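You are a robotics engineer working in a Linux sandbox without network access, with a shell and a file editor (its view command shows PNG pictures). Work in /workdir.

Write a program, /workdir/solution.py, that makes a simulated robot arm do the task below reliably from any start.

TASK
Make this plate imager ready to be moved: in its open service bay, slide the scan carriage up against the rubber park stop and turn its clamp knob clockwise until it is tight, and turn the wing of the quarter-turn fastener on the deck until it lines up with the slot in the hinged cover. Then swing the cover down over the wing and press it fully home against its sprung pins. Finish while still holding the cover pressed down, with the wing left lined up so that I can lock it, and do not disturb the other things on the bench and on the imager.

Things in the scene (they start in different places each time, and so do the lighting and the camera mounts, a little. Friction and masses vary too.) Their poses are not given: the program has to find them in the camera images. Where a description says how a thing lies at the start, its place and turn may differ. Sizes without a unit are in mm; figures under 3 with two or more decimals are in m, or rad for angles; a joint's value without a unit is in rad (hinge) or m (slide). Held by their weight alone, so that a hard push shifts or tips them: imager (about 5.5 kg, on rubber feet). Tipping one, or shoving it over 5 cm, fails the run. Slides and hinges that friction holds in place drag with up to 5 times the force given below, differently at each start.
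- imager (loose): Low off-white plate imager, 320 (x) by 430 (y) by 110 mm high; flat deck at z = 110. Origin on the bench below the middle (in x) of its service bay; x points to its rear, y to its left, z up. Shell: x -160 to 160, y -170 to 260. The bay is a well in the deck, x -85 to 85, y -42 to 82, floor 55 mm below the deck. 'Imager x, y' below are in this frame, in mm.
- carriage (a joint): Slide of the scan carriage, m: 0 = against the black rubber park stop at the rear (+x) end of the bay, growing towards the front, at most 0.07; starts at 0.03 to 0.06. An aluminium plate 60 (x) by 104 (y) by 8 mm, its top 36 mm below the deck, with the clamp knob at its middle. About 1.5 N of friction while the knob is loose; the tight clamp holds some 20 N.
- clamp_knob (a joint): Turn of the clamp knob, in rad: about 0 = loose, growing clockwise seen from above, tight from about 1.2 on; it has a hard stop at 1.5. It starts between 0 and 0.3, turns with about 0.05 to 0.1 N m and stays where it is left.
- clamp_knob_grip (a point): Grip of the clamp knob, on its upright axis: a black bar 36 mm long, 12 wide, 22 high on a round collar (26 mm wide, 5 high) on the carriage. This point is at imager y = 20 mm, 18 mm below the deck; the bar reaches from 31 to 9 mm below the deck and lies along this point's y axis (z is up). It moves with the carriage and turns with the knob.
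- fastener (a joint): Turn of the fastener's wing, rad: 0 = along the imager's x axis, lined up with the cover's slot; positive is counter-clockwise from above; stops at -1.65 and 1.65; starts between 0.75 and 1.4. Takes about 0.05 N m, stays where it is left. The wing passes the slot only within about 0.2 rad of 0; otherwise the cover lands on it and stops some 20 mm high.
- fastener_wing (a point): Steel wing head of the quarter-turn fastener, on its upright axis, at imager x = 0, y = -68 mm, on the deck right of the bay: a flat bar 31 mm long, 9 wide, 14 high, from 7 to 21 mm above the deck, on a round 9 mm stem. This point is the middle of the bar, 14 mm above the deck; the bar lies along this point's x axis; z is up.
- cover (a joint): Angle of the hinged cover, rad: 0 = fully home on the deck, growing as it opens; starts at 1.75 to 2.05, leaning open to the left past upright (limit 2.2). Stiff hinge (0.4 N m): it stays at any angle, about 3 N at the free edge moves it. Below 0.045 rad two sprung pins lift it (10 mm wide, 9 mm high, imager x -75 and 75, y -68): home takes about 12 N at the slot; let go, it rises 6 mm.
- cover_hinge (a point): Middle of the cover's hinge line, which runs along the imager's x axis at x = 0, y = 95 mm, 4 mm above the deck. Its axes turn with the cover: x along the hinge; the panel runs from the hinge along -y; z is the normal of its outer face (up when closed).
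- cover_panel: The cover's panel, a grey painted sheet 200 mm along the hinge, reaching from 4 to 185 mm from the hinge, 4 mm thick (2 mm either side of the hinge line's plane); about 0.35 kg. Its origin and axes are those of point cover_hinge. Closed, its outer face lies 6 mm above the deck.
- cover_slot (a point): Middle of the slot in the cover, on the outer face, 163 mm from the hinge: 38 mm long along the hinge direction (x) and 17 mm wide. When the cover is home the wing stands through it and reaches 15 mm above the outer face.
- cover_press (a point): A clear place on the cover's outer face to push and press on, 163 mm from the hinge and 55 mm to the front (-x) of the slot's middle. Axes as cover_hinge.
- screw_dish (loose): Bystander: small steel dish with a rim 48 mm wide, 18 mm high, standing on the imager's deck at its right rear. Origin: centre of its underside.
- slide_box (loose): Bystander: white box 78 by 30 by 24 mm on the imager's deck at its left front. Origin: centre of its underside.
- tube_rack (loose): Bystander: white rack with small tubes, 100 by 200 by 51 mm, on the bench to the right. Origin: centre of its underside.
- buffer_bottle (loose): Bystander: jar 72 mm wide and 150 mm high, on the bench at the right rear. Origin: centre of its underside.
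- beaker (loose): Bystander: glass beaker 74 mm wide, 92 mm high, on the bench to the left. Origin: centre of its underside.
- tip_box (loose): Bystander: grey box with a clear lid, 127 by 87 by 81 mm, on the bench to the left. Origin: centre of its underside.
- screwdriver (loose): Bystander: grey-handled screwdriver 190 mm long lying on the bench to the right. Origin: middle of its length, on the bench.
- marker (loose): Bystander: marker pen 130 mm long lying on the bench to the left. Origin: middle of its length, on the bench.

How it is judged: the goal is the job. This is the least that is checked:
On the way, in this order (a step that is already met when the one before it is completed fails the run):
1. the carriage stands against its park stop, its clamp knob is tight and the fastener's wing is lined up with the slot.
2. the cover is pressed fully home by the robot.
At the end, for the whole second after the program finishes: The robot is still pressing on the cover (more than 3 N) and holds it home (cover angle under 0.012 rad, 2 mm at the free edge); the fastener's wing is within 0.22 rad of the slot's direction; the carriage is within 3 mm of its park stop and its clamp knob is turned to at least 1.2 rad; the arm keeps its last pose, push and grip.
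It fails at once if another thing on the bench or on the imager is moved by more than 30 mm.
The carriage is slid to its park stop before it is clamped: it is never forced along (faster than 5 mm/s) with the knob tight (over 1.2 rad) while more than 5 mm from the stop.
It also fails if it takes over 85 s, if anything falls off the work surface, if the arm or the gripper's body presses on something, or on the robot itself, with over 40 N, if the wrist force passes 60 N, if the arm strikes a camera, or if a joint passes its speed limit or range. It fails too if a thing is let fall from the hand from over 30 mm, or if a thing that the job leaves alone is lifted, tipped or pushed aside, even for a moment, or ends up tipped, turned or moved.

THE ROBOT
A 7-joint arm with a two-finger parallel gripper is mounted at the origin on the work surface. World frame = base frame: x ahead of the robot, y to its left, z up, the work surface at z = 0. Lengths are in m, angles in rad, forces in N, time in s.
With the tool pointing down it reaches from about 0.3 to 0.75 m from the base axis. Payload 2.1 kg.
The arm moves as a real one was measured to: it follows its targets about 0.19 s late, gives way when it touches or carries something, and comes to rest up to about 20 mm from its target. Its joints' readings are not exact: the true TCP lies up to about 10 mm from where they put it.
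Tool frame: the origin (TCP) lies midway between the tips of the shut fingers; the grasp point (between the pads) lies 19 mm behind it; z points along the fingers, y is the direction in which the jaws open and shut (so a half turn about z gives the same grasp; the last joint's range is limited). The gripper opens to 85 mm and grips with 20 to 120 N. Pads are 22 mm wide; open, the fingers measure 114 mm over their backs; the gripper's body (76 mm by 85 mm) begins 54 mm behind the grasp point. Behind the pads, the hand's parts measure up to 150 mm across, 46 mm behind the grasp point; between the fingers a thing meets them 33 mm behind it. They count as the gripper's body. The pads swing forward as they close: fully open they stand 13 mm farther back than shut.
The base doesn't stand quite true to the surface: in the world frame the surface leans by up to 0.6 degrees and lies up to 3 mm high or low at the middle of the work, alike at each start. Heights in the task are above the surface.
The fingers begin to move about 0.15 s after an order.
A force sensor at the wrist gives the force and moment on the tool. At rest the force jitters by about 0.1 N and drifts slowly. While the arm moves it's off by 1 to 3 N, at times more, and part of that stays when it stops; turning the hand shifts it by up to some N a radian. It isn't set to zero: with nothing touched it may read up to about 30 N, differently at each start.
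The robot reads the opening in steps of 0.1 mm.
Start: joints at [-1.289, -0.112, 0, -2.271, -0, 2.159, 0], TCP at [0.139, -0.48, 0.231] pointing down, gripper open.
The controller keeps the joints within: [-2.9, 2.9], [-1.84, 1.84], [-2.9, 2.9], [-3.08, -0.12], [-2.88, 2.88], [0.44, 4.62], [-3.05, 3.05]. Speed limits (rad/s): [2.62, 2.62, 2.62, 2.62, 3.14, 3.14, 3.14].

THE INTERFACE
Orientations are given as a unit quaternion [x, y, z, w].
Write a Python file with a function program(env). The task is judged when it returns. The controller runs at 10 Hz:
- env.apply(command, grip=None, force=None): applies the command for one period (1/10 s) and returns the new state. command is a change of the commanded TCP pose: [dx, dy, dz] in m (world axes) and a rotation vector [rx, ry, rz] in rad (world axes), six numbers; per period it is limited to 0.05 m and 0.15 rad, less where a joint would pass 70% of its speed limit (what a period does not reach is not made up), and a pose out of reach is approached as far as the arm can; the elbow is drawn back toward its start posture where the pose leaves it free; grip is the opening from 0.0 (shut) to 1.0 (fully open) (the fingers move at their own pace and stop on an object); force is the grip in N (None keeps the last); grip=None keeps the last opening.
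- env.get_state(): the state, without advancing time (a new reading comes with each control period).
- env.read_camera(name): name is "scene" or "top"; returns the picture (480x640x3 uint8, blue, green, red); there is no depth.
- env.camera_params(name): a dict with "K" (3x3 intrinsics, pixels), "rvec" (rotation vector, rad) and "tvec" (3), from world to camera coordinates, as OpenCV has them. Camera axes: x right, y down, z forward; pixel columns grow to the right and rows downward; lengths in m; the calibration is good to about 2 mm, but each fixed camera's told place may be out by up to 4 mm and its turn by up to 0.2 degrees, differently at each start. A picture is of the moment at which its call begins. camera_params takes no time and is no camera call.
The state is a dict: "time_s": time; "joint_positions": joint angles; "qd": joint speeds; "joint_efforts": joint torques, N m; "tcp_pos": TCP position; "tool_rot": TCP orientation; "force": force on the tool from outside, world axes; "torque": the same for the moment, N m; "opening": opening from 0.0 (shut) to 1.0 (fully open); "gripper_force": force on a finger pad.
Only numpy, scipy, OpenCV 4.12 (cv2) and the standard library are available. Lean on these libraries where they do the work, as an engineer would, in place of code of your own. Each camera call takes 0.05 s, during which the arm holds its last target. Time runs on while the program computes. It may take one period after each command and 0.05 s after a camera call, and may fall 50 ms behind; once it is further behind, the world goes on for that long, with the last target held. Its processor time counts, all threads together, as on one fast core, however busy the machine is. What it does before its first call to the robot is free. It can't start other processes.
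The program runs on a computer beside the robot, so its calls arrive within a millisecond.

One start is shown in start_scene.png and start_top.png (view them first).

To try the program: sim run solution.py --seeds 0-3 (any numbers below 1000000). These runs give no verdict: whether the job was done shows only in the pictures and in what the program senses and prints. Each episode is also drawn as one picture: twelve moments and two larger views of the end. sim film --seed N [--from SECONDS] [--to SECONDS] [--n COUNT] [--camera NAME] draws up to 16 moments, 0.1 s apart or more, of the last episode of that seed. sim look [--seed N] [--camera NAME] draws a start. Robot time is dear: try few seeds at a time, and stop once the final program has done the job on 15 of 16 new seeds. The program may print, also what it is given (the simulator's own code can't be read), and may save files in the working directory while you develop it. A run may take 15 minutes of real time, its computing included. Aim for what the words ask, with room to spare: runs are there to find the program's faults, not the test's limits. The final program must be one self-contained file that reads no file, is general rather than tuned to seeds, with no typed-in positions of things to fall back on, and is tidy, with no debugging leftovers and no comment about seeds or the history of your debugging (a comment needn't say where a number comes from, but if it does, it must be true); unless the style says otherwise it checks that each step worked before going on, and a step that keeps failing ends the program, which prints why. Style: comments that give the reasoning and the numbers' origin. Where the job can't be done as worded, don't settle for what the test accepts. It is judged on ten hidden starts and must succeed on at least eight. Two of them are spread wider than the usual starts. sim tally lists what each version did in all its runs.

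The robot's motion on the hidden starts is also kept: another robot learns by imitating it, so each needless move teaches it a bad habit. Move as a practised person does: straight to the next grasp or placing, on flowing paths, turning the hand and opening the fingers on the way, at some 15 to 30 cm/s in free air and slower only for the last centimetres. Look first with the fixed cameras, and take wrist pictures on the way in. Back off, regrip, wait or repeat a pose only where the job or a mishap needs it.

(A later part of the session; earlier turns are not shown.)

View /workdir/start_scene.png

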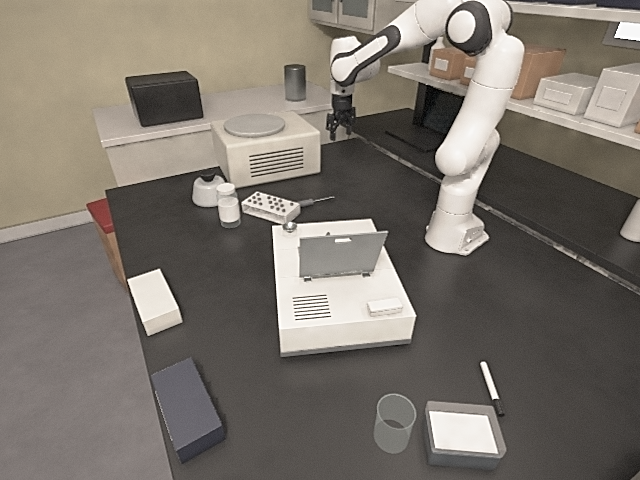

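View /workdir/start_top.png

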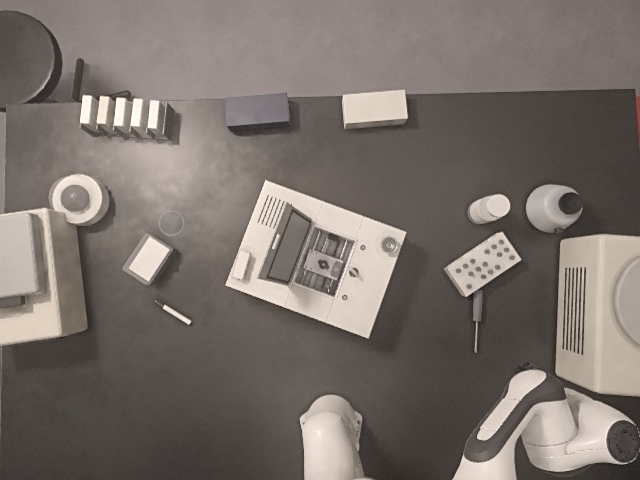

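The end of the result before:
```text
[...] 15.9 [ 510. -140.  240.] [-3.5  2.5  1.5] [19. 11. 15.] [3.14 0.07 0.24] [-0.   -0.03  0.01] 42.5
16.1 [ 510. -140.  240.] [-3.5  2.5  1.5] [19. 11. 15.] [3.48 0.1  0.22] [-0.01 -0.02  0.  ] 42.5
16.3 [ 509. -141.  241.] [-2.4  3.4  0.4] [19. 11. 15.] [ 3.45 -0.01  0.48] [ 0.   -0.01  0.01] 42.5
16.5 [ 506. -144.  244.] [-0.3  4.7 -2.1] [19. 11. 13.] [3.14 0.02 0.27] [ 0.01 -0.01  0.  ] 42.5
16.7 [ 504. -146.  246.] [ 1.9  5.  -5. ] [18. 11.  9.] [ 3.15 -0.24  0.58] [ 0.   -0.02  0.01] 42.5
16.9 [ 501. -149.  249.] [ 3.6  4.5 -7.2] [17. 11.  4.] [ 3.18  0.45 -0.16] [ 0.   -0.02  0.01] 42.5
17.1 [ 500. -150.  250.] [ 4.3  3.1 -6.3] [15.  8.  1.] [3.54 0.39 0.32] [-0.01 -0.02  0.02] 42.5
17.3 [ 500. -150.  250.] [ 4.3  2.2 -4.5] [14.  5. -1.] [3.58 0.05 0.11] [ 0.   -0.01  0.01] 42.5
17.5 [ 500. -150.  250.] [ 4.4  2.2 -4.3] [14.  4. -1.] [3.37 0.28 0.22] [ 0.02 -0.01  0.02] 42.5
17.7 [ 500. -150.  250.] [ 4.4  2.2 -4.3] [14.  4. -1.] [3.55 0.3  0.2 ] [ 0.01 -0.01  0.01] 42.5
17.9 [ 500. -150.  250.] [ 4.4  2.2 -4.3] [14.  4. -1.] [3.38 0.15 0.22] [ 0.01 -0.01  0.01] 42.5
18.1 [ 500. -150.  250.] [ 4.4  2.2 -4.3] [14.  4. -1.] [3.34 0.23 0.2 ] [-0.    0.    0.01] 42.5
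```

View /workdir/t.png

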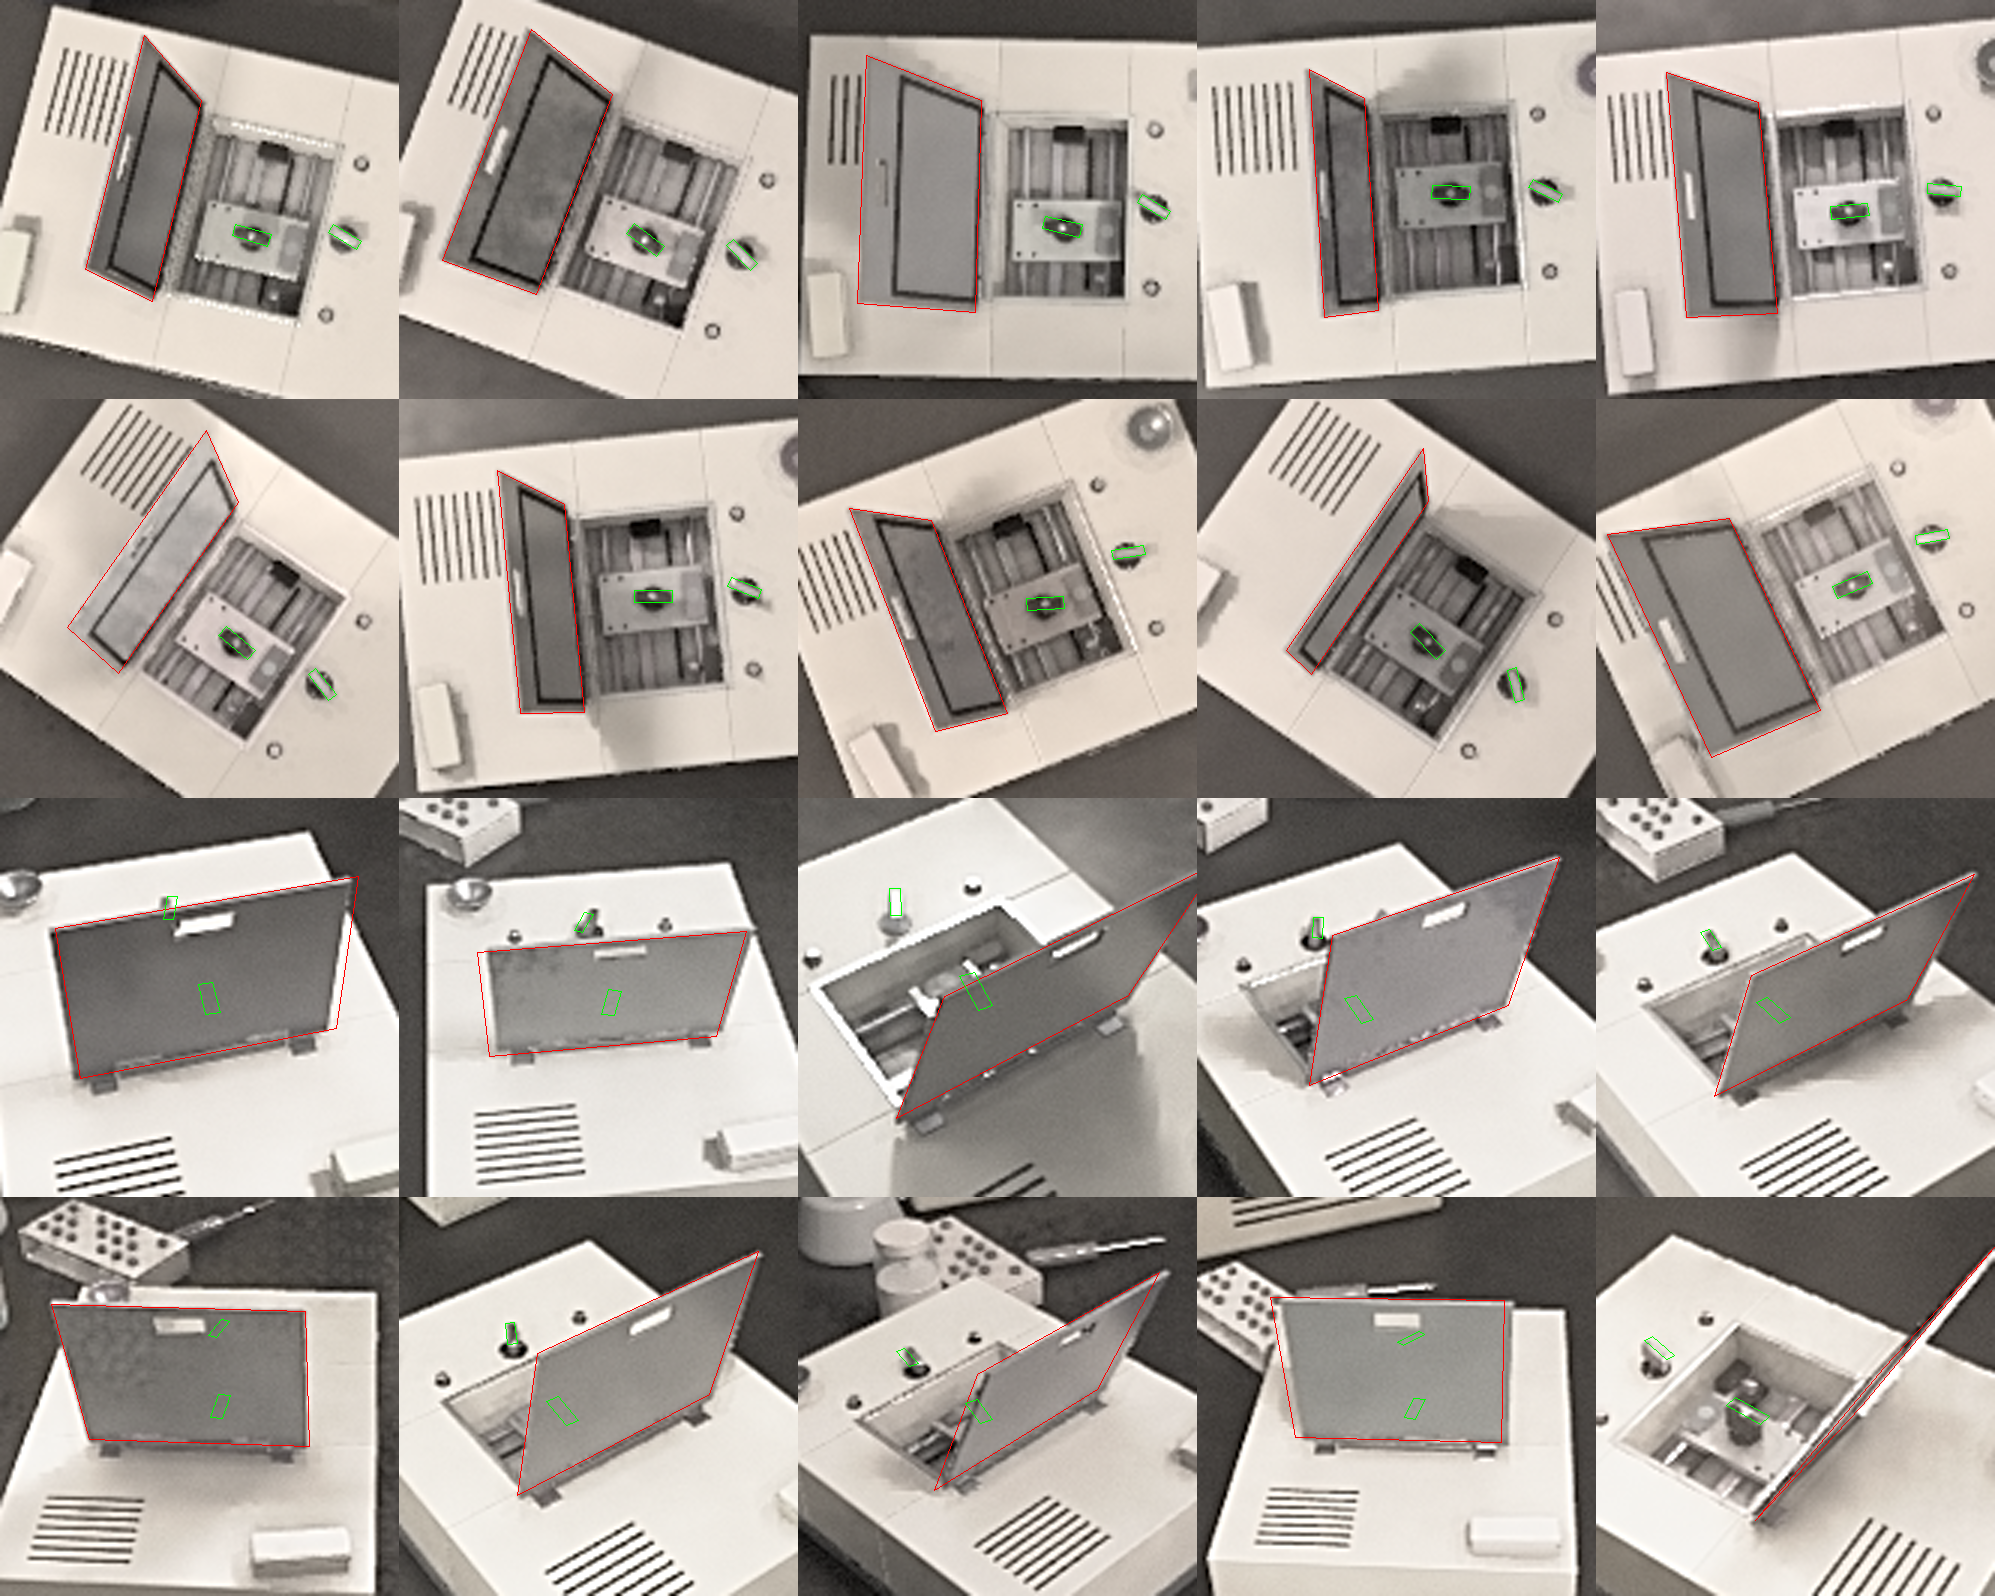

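```bash
cd /workdir; cat > solution.py <<'E'
"""Make the plate imager ready to be moved.

Order of work, right to left as the hand arrives: line up the fastener's wing,
park and clamp the carriage, swing the cover shut and hold it home.

The fixed cameras give the imager's pose and the state of its parts. Camera and
arm may disagree by some 15 mm, more than the bay forgives, so the first job
doubles as a measurement: the fingertips find the deck beside the wing, and the
gripped wing shows where its axis is. Later targets are corrected by that.

Positions are in the imager's axes, in m, with z = 0 on the deck. A "turn" is
the direction of a bar, or of the gap between the jaws, counter-clockwise from
the imager's x axis.
"""
from collections import deque

import cv2
import numpy as np
from scipy.interpolate import BSpline
from scipy.ndimage import map_coordinates
from scipy.optimize import least_squares
from scipy.spatial.transform import Rotation

# The imager, from the task's description.
DECK_HEIGHT = 0.110
SHELL_X, SHELL_Y = (-0.160, 0.160), (-0.170, 0.260)
BAY_X, BAY_Y = (-0.085, 0.085), (-0.042, 0.082)
WING = np.array([0.0, -0.068, 0.0])
WING_WIDTH, WING_TOP = 0.009, 0.021
KNOB_Y, KNOB_WIDTH, KNOB_TOP, COLLAR_TOP, PLATE_TOP = 0.020, 0.012, -0.009, -0.031, -0.036
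KNOB_TIGHT, KNOB_STOP = 1.2, 1.5
HINGE_Y, HINGE_Z = 0.095, 0.004
COVER_HALF_WIDTH, COVER_LENGTH, COVER_FACE = 0.100, 0.185, 0.002
PRESS_X, PRESS_RADIUS = -0.055, 0.163
# The stop's face shows at x = 68 mm in the top camera; the carriage is 60 mm long.
PARK_X = 0.038

# The robot, from the task's description.
PERIOD = 0.1
MAX_OPENING = 0.085
PAD_HALF_WIDTH = 0.011

X, Y, Z = np.eye(3)


class StepFailed(Exception):
    """A step did not have the effect it should have had."""


def about_z(angle):
    return Rotation.from_rotvec(angle * Z)


def grid(xs, ys, z=0.0):
    """Points of a level grid, shaped (len(xs), len(ys), 3)."""
    x, y = np.meshgrid(xs, ys, indexing="ij")
    return np.stack([x, y, np.full_like(x, z)], axis=-1)


def on_cover(x, radius, angle, out=0.0):
    """Point(s) `radius` from the hinge and `out` from the panel's middle plane."""
    return np.stack(np.broadcast_arrays(
        x,
        HINGE_Y - radius * np.cos(angle) + out * np.sin(angle),
        HINGE_Z + radius * np.sin(angle) + out * np.cos(angle)), axis=-1)


class Frame:
    """The imager's frame, raised to its deck."""

    def __init__(self, x, y, yaw):
        self.pose = (x, y, yaw)
        self.origin = np.array([x, y, DECK_HEIGHT])
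        self.rotation = about_z(yaw)
        self.axes = self.rotation.as_matrix()

    def to_world(self, points):
        return points @ self.axes.T + self.origin

    def from_world(self, points):
        return (points - self.origin) @ self.axes


# ---------------------------------------------------------------- seeing

class View:
    """One grey picture together with its camera's calibration."""

    def __init__(self, env, name):
        self.grey = cv2.cvtColor(env.read_camera(name), cv2.COLOR_BGR2GRAY).astype(np.float32)
        params = env.camera_params(name)
        rotation = Rotation.from_rotvec(np.ravel(params["rvec"])).as_matrix()
        self.matrix = params["K"] @ np.column_stack([rotation, np.ravel(params["tvec"])])

    def project(self, world):
        rays = world @ self.matrix[:, :3].T + self.matrix[:, 3]
        return rays[..., :2] / rays[..., 2:]

    def at_pixels(self, uv):
        return map_coordinates(self.grey, [uv[..., 1], uv[..., 0]], order=1, mode="nearest")

    def at(self, world):
        return self.at_pixels(self.project(world))


def search_deck(view):
    """Rough pose: the best match of a bright deck with a dark bay on a dark bench."""
    cell = 0.008
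    xs, ys = np.arange(0.05, 1.0, cell), np.arange(-0.65, 0.65, cell)
    plan = view.at(grid(xs, ys, DECK_HEIGHT))
    span = np.arange(-42, 43) * cell  # covers the farthest corner and a rim of bench

    def outside(points, x_range, y_range):
        return np.maximum(abs(points[..., 0] - np.mean(x_range)) - np.ptp(x_range) / 2,
                          abs(points[..., 1] - np.mean(y_range)) - np.ptp(y_range) / 2)

    matches = []
    for yaw in np.arange(-1.3, 1.31, 0.065):
        local = grid(span, span) @ about_z(yaw).as_matrix()
        shell = outside(local, SHELL_X, SHELL_Y)
        bay = outside(local, BAY_X, BAY_Y) < 0
        behind_cover = outside(local, (-0.12, 0.12), (BAY_Y[1], 0.22)) < 0
        deck = (shell < 0) & ~bay & ~behind_cover
        rim = (shell > 0) & (shell < 0.03)
        kernel = deck / deck.sum() - 0.7 * rim / rim.sum() - 0.3 * bay / bay.sum()
        _, score, _, (column, row) = cv2.minMaxLoc(
            cv2.filter2D(plan, -1, kernel, borderType=cv2.BORDER_REPLICATE))
        matches.append((score, xs[row], ys[column], yaw))
    return Frame(*max(matches)[1:])


def find_imager(view):
    """Fit the deck's four edges, which fixes its turn far better than the small parts do."""
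    frame = search_deck(view)
    along_x = np.arange(SHELL_X[0] + 0.01, SHELL_X[1], 0.01)
    along_y = np.arange(SHELL_Y[0] + 0.01, SHELL_Y[1], 0.01)
    sides = [(grid([SHELL_X[0]], along_y), -X), (grid([SHELL_X[1]], along_y), X),
             (grid(along_x, [SHELL_Y[0]]), -Y), (grid(along_x, [SHELL_Y[1]]), Y)]
    outline = np.vstack([side.reshape(-1, 3) for side, _ in sides])
    normals = np.vstack([np.tile(normal, (side.size // 3, 1)) for side, normal in sides])

    def misfit(guess, edges):
        # The scale is free because glare widens the bright deck a little.
        local = Frame(*guess[:3]).from_world(edges)
        return np.sum((local - outline * guess[3]) * normals, axis=1)

    for reach in (0.018, 0.006):
        steps = np.arange(-reach, reach, 0.0005)
        across = outline[:, None] + steps[:, None] * normals[:, None]
        half_pixel = 0.0015 * normals[:, None]
        drop = (view.at(frame.to_world(across - half_pixel))
                - view.at(frame.to_world(across + half_pixel)))
        edges = frame.to_world(outline + steps[drop.argmax(axis=1), None] * normals)
        fit = least_squares(misfit, [*frame.pose, 1.0], args=(edges,), loss="cauchy", f_scale=0.001)
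        frame = Frame(*fit.x[:3])
    if np.mean(abs(fit.fun) < 0.002) < 0.6:
        raise StepFailed("the imager's outline was not found in the top picture")
    return frame


def patch(half_x, half_y, z, count_x, count_y):
    return grid(np.linspace(-half_x, half_x, count_x),
                np.linspace(-half_y, half_y, count_y), z).reshape(-1, 3)


def best_match(view, frame, light, dark, centres, turns):
    """Centre and turn at which the `light` points most outshine the `dark`, and by how much."""
    centres = centres.reshape(-1, 1, 3)

    def brightness(points, turn):
        return view.at(frame.to_world(centres + about_z(turn).apply(points))).mean(axis=1)

    contrast = np.array([brightness(light, turn) - brightness(dark, turn) for turn in turns])
    i, j = np.unravel_index(contrast.argmax(), contrast.shape)
    return centres[j, 0], turns[i], contrast[i, j]


def find_wing(view, frame):
    """Turn of the wing, which shows as a light bar across its dark round seat."""
    bar = patch(0.012, 0.0025, WING_TOP, 11, 3)
    flank = patch(0.008, 0.001, WING_TOP / 2, 9, 2)
    flanks = np.vstack([flank + 0.0075 * Y, flank - 0.0075 * Y])
    near = np.linspace(-0.002, 0.002, 5)
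    _, turn, contrast = best_match(view, frame, bar, flanks, WING + grid(near, near),
                                   np.arange(0.0, 1.66, 0.03))
    if contrast < 20:
        raise StepFailed("the fastener's wing was not found in the top picture")
    return turn


def find_knob(view, frame):
    """Centre and turn of the knob: a black bar and collar on the lighter carriage."""
    around = np.linspace(0, 2 * np.pi, 24, endpoint=False)
    ring = np.column_stack([np.cos(around), np.sin(around), np.zeros_like(around)])
    bar_end = patch(0.002, 0.004, KNOB_TOP, 3, 4)
    knob = np.vstack([0.010 * ring + COLLAR_TOP * Z, bar_end + 0.015 * X, bar_end - 0.015 * X])
    corner = patch(0.002, 0.002, PLATE_TOP, 2, 2)
    plate = np.vstack([0.023 * ring + PLATE_TOP * Z]
                      + [corner + [x, y, 0] for x in (-0.014, 0.014) for y in (-0.0115, 0.0115)])
    centres = grid(np.arange(PARK_X - 0.075, PARK_X, 0.001), KNOB_Y + np.array([-0.001, 0, 0.001]))
    centre, turn, contrast = best_match(view, frame, plate, knob, centres,
                                        np.pi / 2 - np.arange(0.0, 0.51, 0.05))
    if contrast < 20:
        raise StepFailed("the clamp knob was not found in the top picture")
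    return centre, turn


def find_cover(views, frame):
    """Angle at which the cover's three free edges lie on edges in both pictures.

    One picture alone can be misled by the deck's vent slits or by the deck's own edge.
    """
    radii = np.linspace(0.08, 0.18, 15)

    def edge_strength(view, edge):
        uv = view.project(frame.to_world(edge))
        du, dv = uv[-1] - uv[0]
        side = 1.5 * np.array([-dv, du]) / np.hypot(du, dv)
        # The root favours an edge that is there all along over a few strong spots.
        return np.sqrt(abs(view.at_pixels(uv + side) - view.at_pixels(uv - side))).sum()

    def support(angle):
        edges = [on_cover(np.linspace(-0.095, 0.095, 30), COVER_LENGTH, angle),
                 on_cover(COVER_HALF_WIDTH, radii, angle), on_cover(-COVER_HALF_WIDTH, radii, angle)]
        return sum(edge_strength(view, edge) for view in views for edge in edges)

    return max(np.arange(1.65, 2.2, 0.01), key=support)


# ---------------------------------------------------------------- moving

def flowing_path(corners, speed, end_speed=0.0, start_speed=0.0):
    """Poses (x, y, z, turn), one per period, on a spline that rounds the given corners."""
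    acceleration = 0.6
    turn_lever = speed / 1.2  # holds the turn rate to 1.2 rad/s; the controller allows 1.5
    corners = np.array(corners)
    degree = min(2, len(corners) - 1)
    knots = np.r_[[0] * degree, np.linspace(0, 1, len(corners) - degree + 1), [1] * degree]
    poses = BSpline(knots, corners, degree)(np.linspace(0, 1, 200))
    moves = np.diff(poses, axis=0) * [1, 1, 1, turn_lever]
    lengths = np.maximum(np.linalg.norm(moves, axis=1), 1e-9)
    bends = np.linalg.norm(np.diff(moves / lengths[:, None], axis=0), axis=1) / lengths[1:]
    speeds = np.r_[start_speed, np.sqrt(acceleration / np.maximum(bends, 1e-6)), end_speed]
    speeds = np.minimum(speeds, speed)
    # No point may be faster than it can be reached from, or braked to, any other.
    distance = np.r_[0, np.cumsum(lengths)]
    speeds = np.sqrt(np.min(speeds ** 2 + 2 * acceleration * abs(distance[:, None] - distance), axis=1))
    times = np.r_[0, np.cumsum(2 * lengths / (speeds[1:] + speeds[:-1]))]
    ticks = np.linspace(0, times[-1], max(1, round(times[-1] / PERIOD)) + 1)[1:]
    return np.column_stack([np.interp(ticks, times, column) for column in poses.T])


class Arm:
    """Position and force control in the imager's frame, with the tool pointing down.

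    The arm is a soft spring with sticky joints. Its command is therefore the wanted pose
    plus a trim, which integrates the pose error or, on chosen axes, the force error.
    """

    POSE_GAIN = 0.25    # per period; about the most that the arm's lag of two periods allows
    FORCE_GAIN = 0.0003  # m per N and period

    def __init__(self, env, frame):
        self.env, self.frame = env, frame
        self.state = env.get_state()
        self.force_zero = self.state["force"]
        self.torque_zero = self.state["torque"]
        self.command = (self.position, self.rotation)
        self.wanted = deque([self.pose] * 3, maxlen=3)
        self.trim, self.rotation_trim = np.zeros(3), np.zeros(3)

    @property
    def position(self):
        return self.frame.from_world(self.state["tcp_pos"])

    @property
    def rotation(self):
        return self.frame.rotation.inv() * Rotation.from_quat(self.state["tool_rot"])

    @property
    def turn(self):
        gap = self.rotation.apply(X)
        return np.arctan2(gap[1], gap[0])

    @property
    def pose(self):
        return np.r_[self.position, self.turn]

    @property
    def goal(self):
        return self.wanted[-1].copy()

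    @property
    def force(self):
        return (self.state["force"] - self.force_zero) @ self.frame.axes

    @property
    def twist(self):
        """Moment on the tool about the vertical, positive when it resists a clockwise turn."""
        return (self.state["torque"] - self.torque_zero)[2]

    @property
    def opening(self):
        return self.state["opening"] * MAX_OPENING

    def tare(self, share=1.0):
        """Take the present reading as 'nothing touched'; a share below 1 averages over calls."""
        self.force_zero = self.force_zero + share * (self.state["force"] - self.force_zero)
        self.torque_zero = self.torque_zero + share * (self.state["torque"] - self.torque_zero)

    def orientation(self, pose):
        """Tool down, but with its tip leaning outward where the arm could not reach otherwise."""
        x, y, z = self.frame.to_world(pose[:3])
        radius = np.hypot(x, y)
        # Shoulder to wrist, for a shoulder 333 mm high and a wrist 88 mm behind and
        # 280 mm above the TCP. The stretched arm spans 720 mm.
        stretch = np.hypot(radius - 0.088, z + 0.280 - 0.333)
        lean = np.clip((stretch - 0.685) / 0.25, 0.0, 0.5)
        axis = np.array([y, -x, 0.0]) @ self.frame.axes / radius
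        return Rotation.from_rotvec(lean * axis) * about_z(pose[3]) * Rotation.from_rotvec(np.pi * X)

    def step(self, pose=None, opening=None, grip_force=None, push=(None, None, None)):
        """One period toward `pose`; an axis with a number in `push` exerts that force instead."""
        due = self.wanted[0]
        error = due[:3] - self.position
        for axis, force in enumerate(push):
            if force is None:
                self.trim[axis] += self.POSE_GAIN * error[axis]
            else:
                self.trim[axis] += self.FORCE_GAIN * (force + self.force[axis])
        self.rotation_trim += self.POSE_GAIN * (self.orientation(due) * self.rotation.inv()).as_rotvec()

        pose = self.goal if pose is None else np.array(pose)
        self.wanted.append(pose)
        position = pose[:3] + self.trim
        rotation = Rotation.from_rotvec(self.rotation_trim) * self.orientation(pose)
        change = [position - self.command[0], (rotation * self.command[1].inv()).as_rotvec()]
        self.command = (position, rotation)
        self.state = self.env.apply(np.ravel(self.frame.rotation.apply(change)), force=grip_force,
                                    grip=None if opening is None else opening / MAX_OPENING)

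    def adopt(self, axes, unload=False):
        """Make the present place the wanted one on `axes`; `unload` also drops the push there."""
        for axis in axes:
            here = self.position[axis]
            self.trim[axis] = 0.0 if unload else self.command[0][axis] - here
            for pose in self.wanted:
                pose[axis] = here

    def follow(self, poses, limit=25.0, **orders):
        """Run along a path, giving up if it meets more than `limit` N."""
        for pose in poses:
            self.step(pose, **orders)
            if np.linalg.norm(self.force) > limit:
                self.adopt((0, 1, 2), unload=True)
                self.step()
                raise StepFailed("the hand met something in its way")


# ---------------------------------------------------------------- the job

FOLLOW = (0.0, 0.0, None)  # give way sideways to a gripped part, keep the height
GRIP_FORCE = 70.0          # across a 22 mm pad this carries 1.5 N m; the knob takes up to 0.5


class Job:
    def __init__(self, env):
        top, scene = View(env, "top"), View(env, "scene")
        frame = find_imager(top)
        self.wing_turn = find_wing(top, frame)
        self.knob, self.knob_turn = find_knob(top, frame)
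        self.cover_angle = find_cover((top, scene), frame)
        print("seen", np.round(frame.pose, 3), self.wing_turn, self.knob, np.pi/2-self.knob_turn, self.cover_angle)
        self.arm = Arm(env, frame)
        self.offset = np.zeros(3)  # where the arm's readings put a point, less where it was seen

    def pose(self, point, turn):
        return np.r_[point + self.offset, turn]

    def grip(self, width, name):
        """Close on a bar, letting it draw the hand onto its middle plane."""
        arm = self.arm
        for _ in range(15):
            before = arm.opening
            arm.step(opening=0.0, grip_force=GRIP_FORCE, push=FOLLOW)
            if arm.state["gripper_force"] > GRIP_FORCE / 4 and abs(arm.opening - before) < 0.0005:
                break
        print("grip", arm.state["time_s"], arm.opening, arm.force)
        if abs(arm.opening - width) > 0.003:
            raise StepFailed(f"the jaws closed to {arm.opening * 1000:.1f} mm on the {name}")

    def release(self, opening):
        arm = self.arm
        arm.adopt((0, 1))
        for _ in range(2):
            arm.step(opening=opening)

    def touch_deck(self):
        arm = self.arm
        while arm.position[2] > -0.022:
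            height = arm.position[2]
            arm.step(arm.goal - [0, 0, 0.003, 0])
            if arm.force[2] > 4.0 and height - arm.position[2] < 0.0015:
                arm.adopt((2,), unload=True)
                return arm.position[2]
            if abs(arm.force[2]) < 2.0:
                arm.tare(0.3)
            if arm.goal[2] < -0.05:
                break
        raise StepFailed("the fingertips did not find the deck")

    def line_up_wing(self):
        arm = self.arm
        above = self.pose(WING + 0.10 * Z, self.wing_turn)
        near = self.pose(WING + 0.018 * Z, self.wing_turn)
        arm.follow(flowing_path([arm.goal, above, near], 0.3, end_speed=0.03), opening=0.050)
        arm.tare()
        self.offset[2] = self.touch_deck() + 0.003
        print("deck", arm.state["time_s"], self.offset)
        hold = self.pose(WING + 0.004 * Z, self.wing_turn)
        for _ in range(8):
            arm.step(hold)
            if arm.position[2] > self.offset[2] - 0.002:
                break
        self.grip(WING_WIDTH, "wing")

        held = []
        lined_up = np.r_[arm.goal[:3], 0.0]
        for pose in [*flowing_path([arm.goal, lined_up], 0.2), lined_up, lined_up]:
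            arm.step(pose, push=FOLLOW)
            held.append(arm.pose)
        print("wing", arm.state["time_s"], arm.turn, arm.opening)
        held = np.array(held)
        normals = np.column_stack([-np.sin(held[:, 3]), np.cos(held[:, 3])])
        gaps = np.sum(normals * (held[:, :2] - WING[:2]), axis=1)
        self.offset[:2] = np.linalg.lstsq(normals, gaps, rcond=None)[0]
        print("offset", self.offset, np.round(1e3*(gaps - normals @ self.offset[:2]), 1))
        self.release(0.040)

    def park_and_clamp(self):
        arm = self.arm
        start = arm.goal
        clear = self.offset[2] + 0.045
        corners = [start, np.r_[start[:2], clear, start[3]], self.pose(self.knob + 0.045 * Z, self.knob_turn),
                   self.pose(self.knob - 0.024 * Z, self.knob_turn)]
        corners.insert(1, np.r_[start[:2], clear - 0.012, start[3]])
        arm.follow(flowing_path(corners, 0.2))
        arm.step()
        arm.tare()
        self.grip(KNOB_WIDTH, "knob")
        print("knob at", arm.position - self.offset)
        arm.adopt((0, 1))
        parked = arm.goal
        parked[0] = PARK_X + self.offset[0]
        arm.follow(flowing_path([arm.goal, parked], 0.06, end_speed=0.02), push=(None, 0.0, None))
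        for _ in range(20):
            before = arm.position[0]
            arm.step(push=(13.0, 0.0, None))
            if arm.force[0] < -10.0 and arm.position[0] - before < 0.0004:
                break
        print("parked", arm.state["time_s"], arm.position - self.offset, arm.force)
        tight = np.r_[arm.goal[:3], np.pi / 2 - KNOB_STOP]
        arm.follow(flowing_path([arm.goal, tight], 0.2), push=(6.0, 0.0, None))
        for _ in range(5):
            arm.step(arm.goal - [0, 0, 0, 0.01], push=(3.0, 0.0, None))
            if arm.twist > 0.9:
                break
        print("tight", arm.state["time_s"], np.pi / 2 - arm.turn, arm.twist, arm.position - self.offset)
        arm.rotation_trim[2] = 0
        for p in arm.wanted: p[3] = arm.turn
        self.release(0.030)

    def close_cover(self):
        arm = self.arm
        square = np.pi / 2

        def pushing(angle):
            radius = PRESS_RADIUS + 0.005 * np.clip(1 - angle, 0, 1) - 0.003
            return self.pose(on_cover(PRESS_X, radius, angle, COVER_FACE) + PAD_HALF_WIDTH * Y * min(1, 0.3 + angle), square)

        start = arm.goal
        edge = on_cover(PRESS_X, COVER_LENGTH, self.cover_angle)
        behind = edge + [0, PAD_HALF_WIDTH + 0.025, 0]
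        corners = [start, start + [0, 0, 0.05, 0],
                   self.pose(np.array([-0.01, 0.06, edge[2] + 0.03]), square),
                   self.pose(behind + 0.035 * Z, square),
                   self.pose(behind - 0.025 * Z, square)]
        corners += [pushing(a) for a in np.linspace(self.cover_angle - 0.1, 0.07, 10)]
        path = flowing_path(corners, 0.22, end_speed=0.03)
        arm.follow(path[:5])
        arm.follow(path[5:], opening=0.0, limit=35)
        for _ in range(30):
            arm.step(push=(None, None, -28.0))
        print("home", arm.state["time_s"], arm.position - self.offset, arm.force)


def program(env):
    try:
        job = Job(env)
        job.line_up_wing()
        job.park_and_clamp()
        job.close_cover()
    except StepFailed as reason:
        print("Stopped:", reason)
E
cat > dev.py <<'E'
import pickle,numpy as np
class Tap:
    def __init__(s,env): s.e=env;s.L=[];s.im=[]
    def __getattr__(s,n): return getattr(s.e,n)
    def apply(s,c,grip=None,force=None):
        st=s.e.apply(c,grip=grip,force=force)
        a=s.arm;a.state=st
        s.L.append(dict(t=st['time_s'],want=a.goal,pose=a.pose,trim=a.trim.copy(),rt=a.rotation_trim.copy(),f=a.force,tw=a.twist,op=a.opening,gf=st['gripper_force'],tilt=a.rotation.apply([0,0,1.])[:2],q=st['joint_positions'],raw=st['force']))
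        return st
def program(env):
    g={'__name__':'sol'};exec(open('/workdir/solution.py').read(),g)
    t=Tap(env);init=g['Arm'].__init__
    def i2(self,*a): init(self,*a);t.arm=self
    g['Arm'].__init__=i2
    key=int(env.camera_params('top')['tvec'][0]*1e7);print('key',key)
    try: g['program'](t)
    finally: pickle.dump((t.L,[(env.read_camera(c),env.camera_params(c)) for c in('top','scene')],t.arm.frame.pose),open(f'/workdir/d/log{key}.pk','wb'))
E
cat > pl.py <<'E'
import pickle,sys,numpy as np
L=pickle.load(open(f'd/log{sys.argv[1]}.pk','rb'))[0]
a,b=(float(sys.argv[2]),float(sys.argv[3])) if len(sys.argv)>2 else (0,99)
F=lambda v,w=6,p=1:''.join(f'{x:{w}.{p}f}' for x in v)
print('t | want | pose | trim | rtrim | force tw | op gf | tilt')
for r in L:
    if a<=r['t']<=b: print(f"{r['t']:4.1f}|{F(r['want'][:3]*1e3,5,0)}{r['want'][3]:6.2f}|{F(r['pose'][:3]*1e3)}{r['pose'][3]:6.2f}|{F(r['trim']*1e3,4,0)}|{F(r['rt']*1e3,4,0)}|{F(r['f'])}{r['tw']:6.2f}|{r['op']*1e3:5.1f}{r['gf']:4.0f}|{F(r['tilt']*1e3,4,0)}")
E
sim run dev.py --seeds 3; python3 pl.py 317761
```

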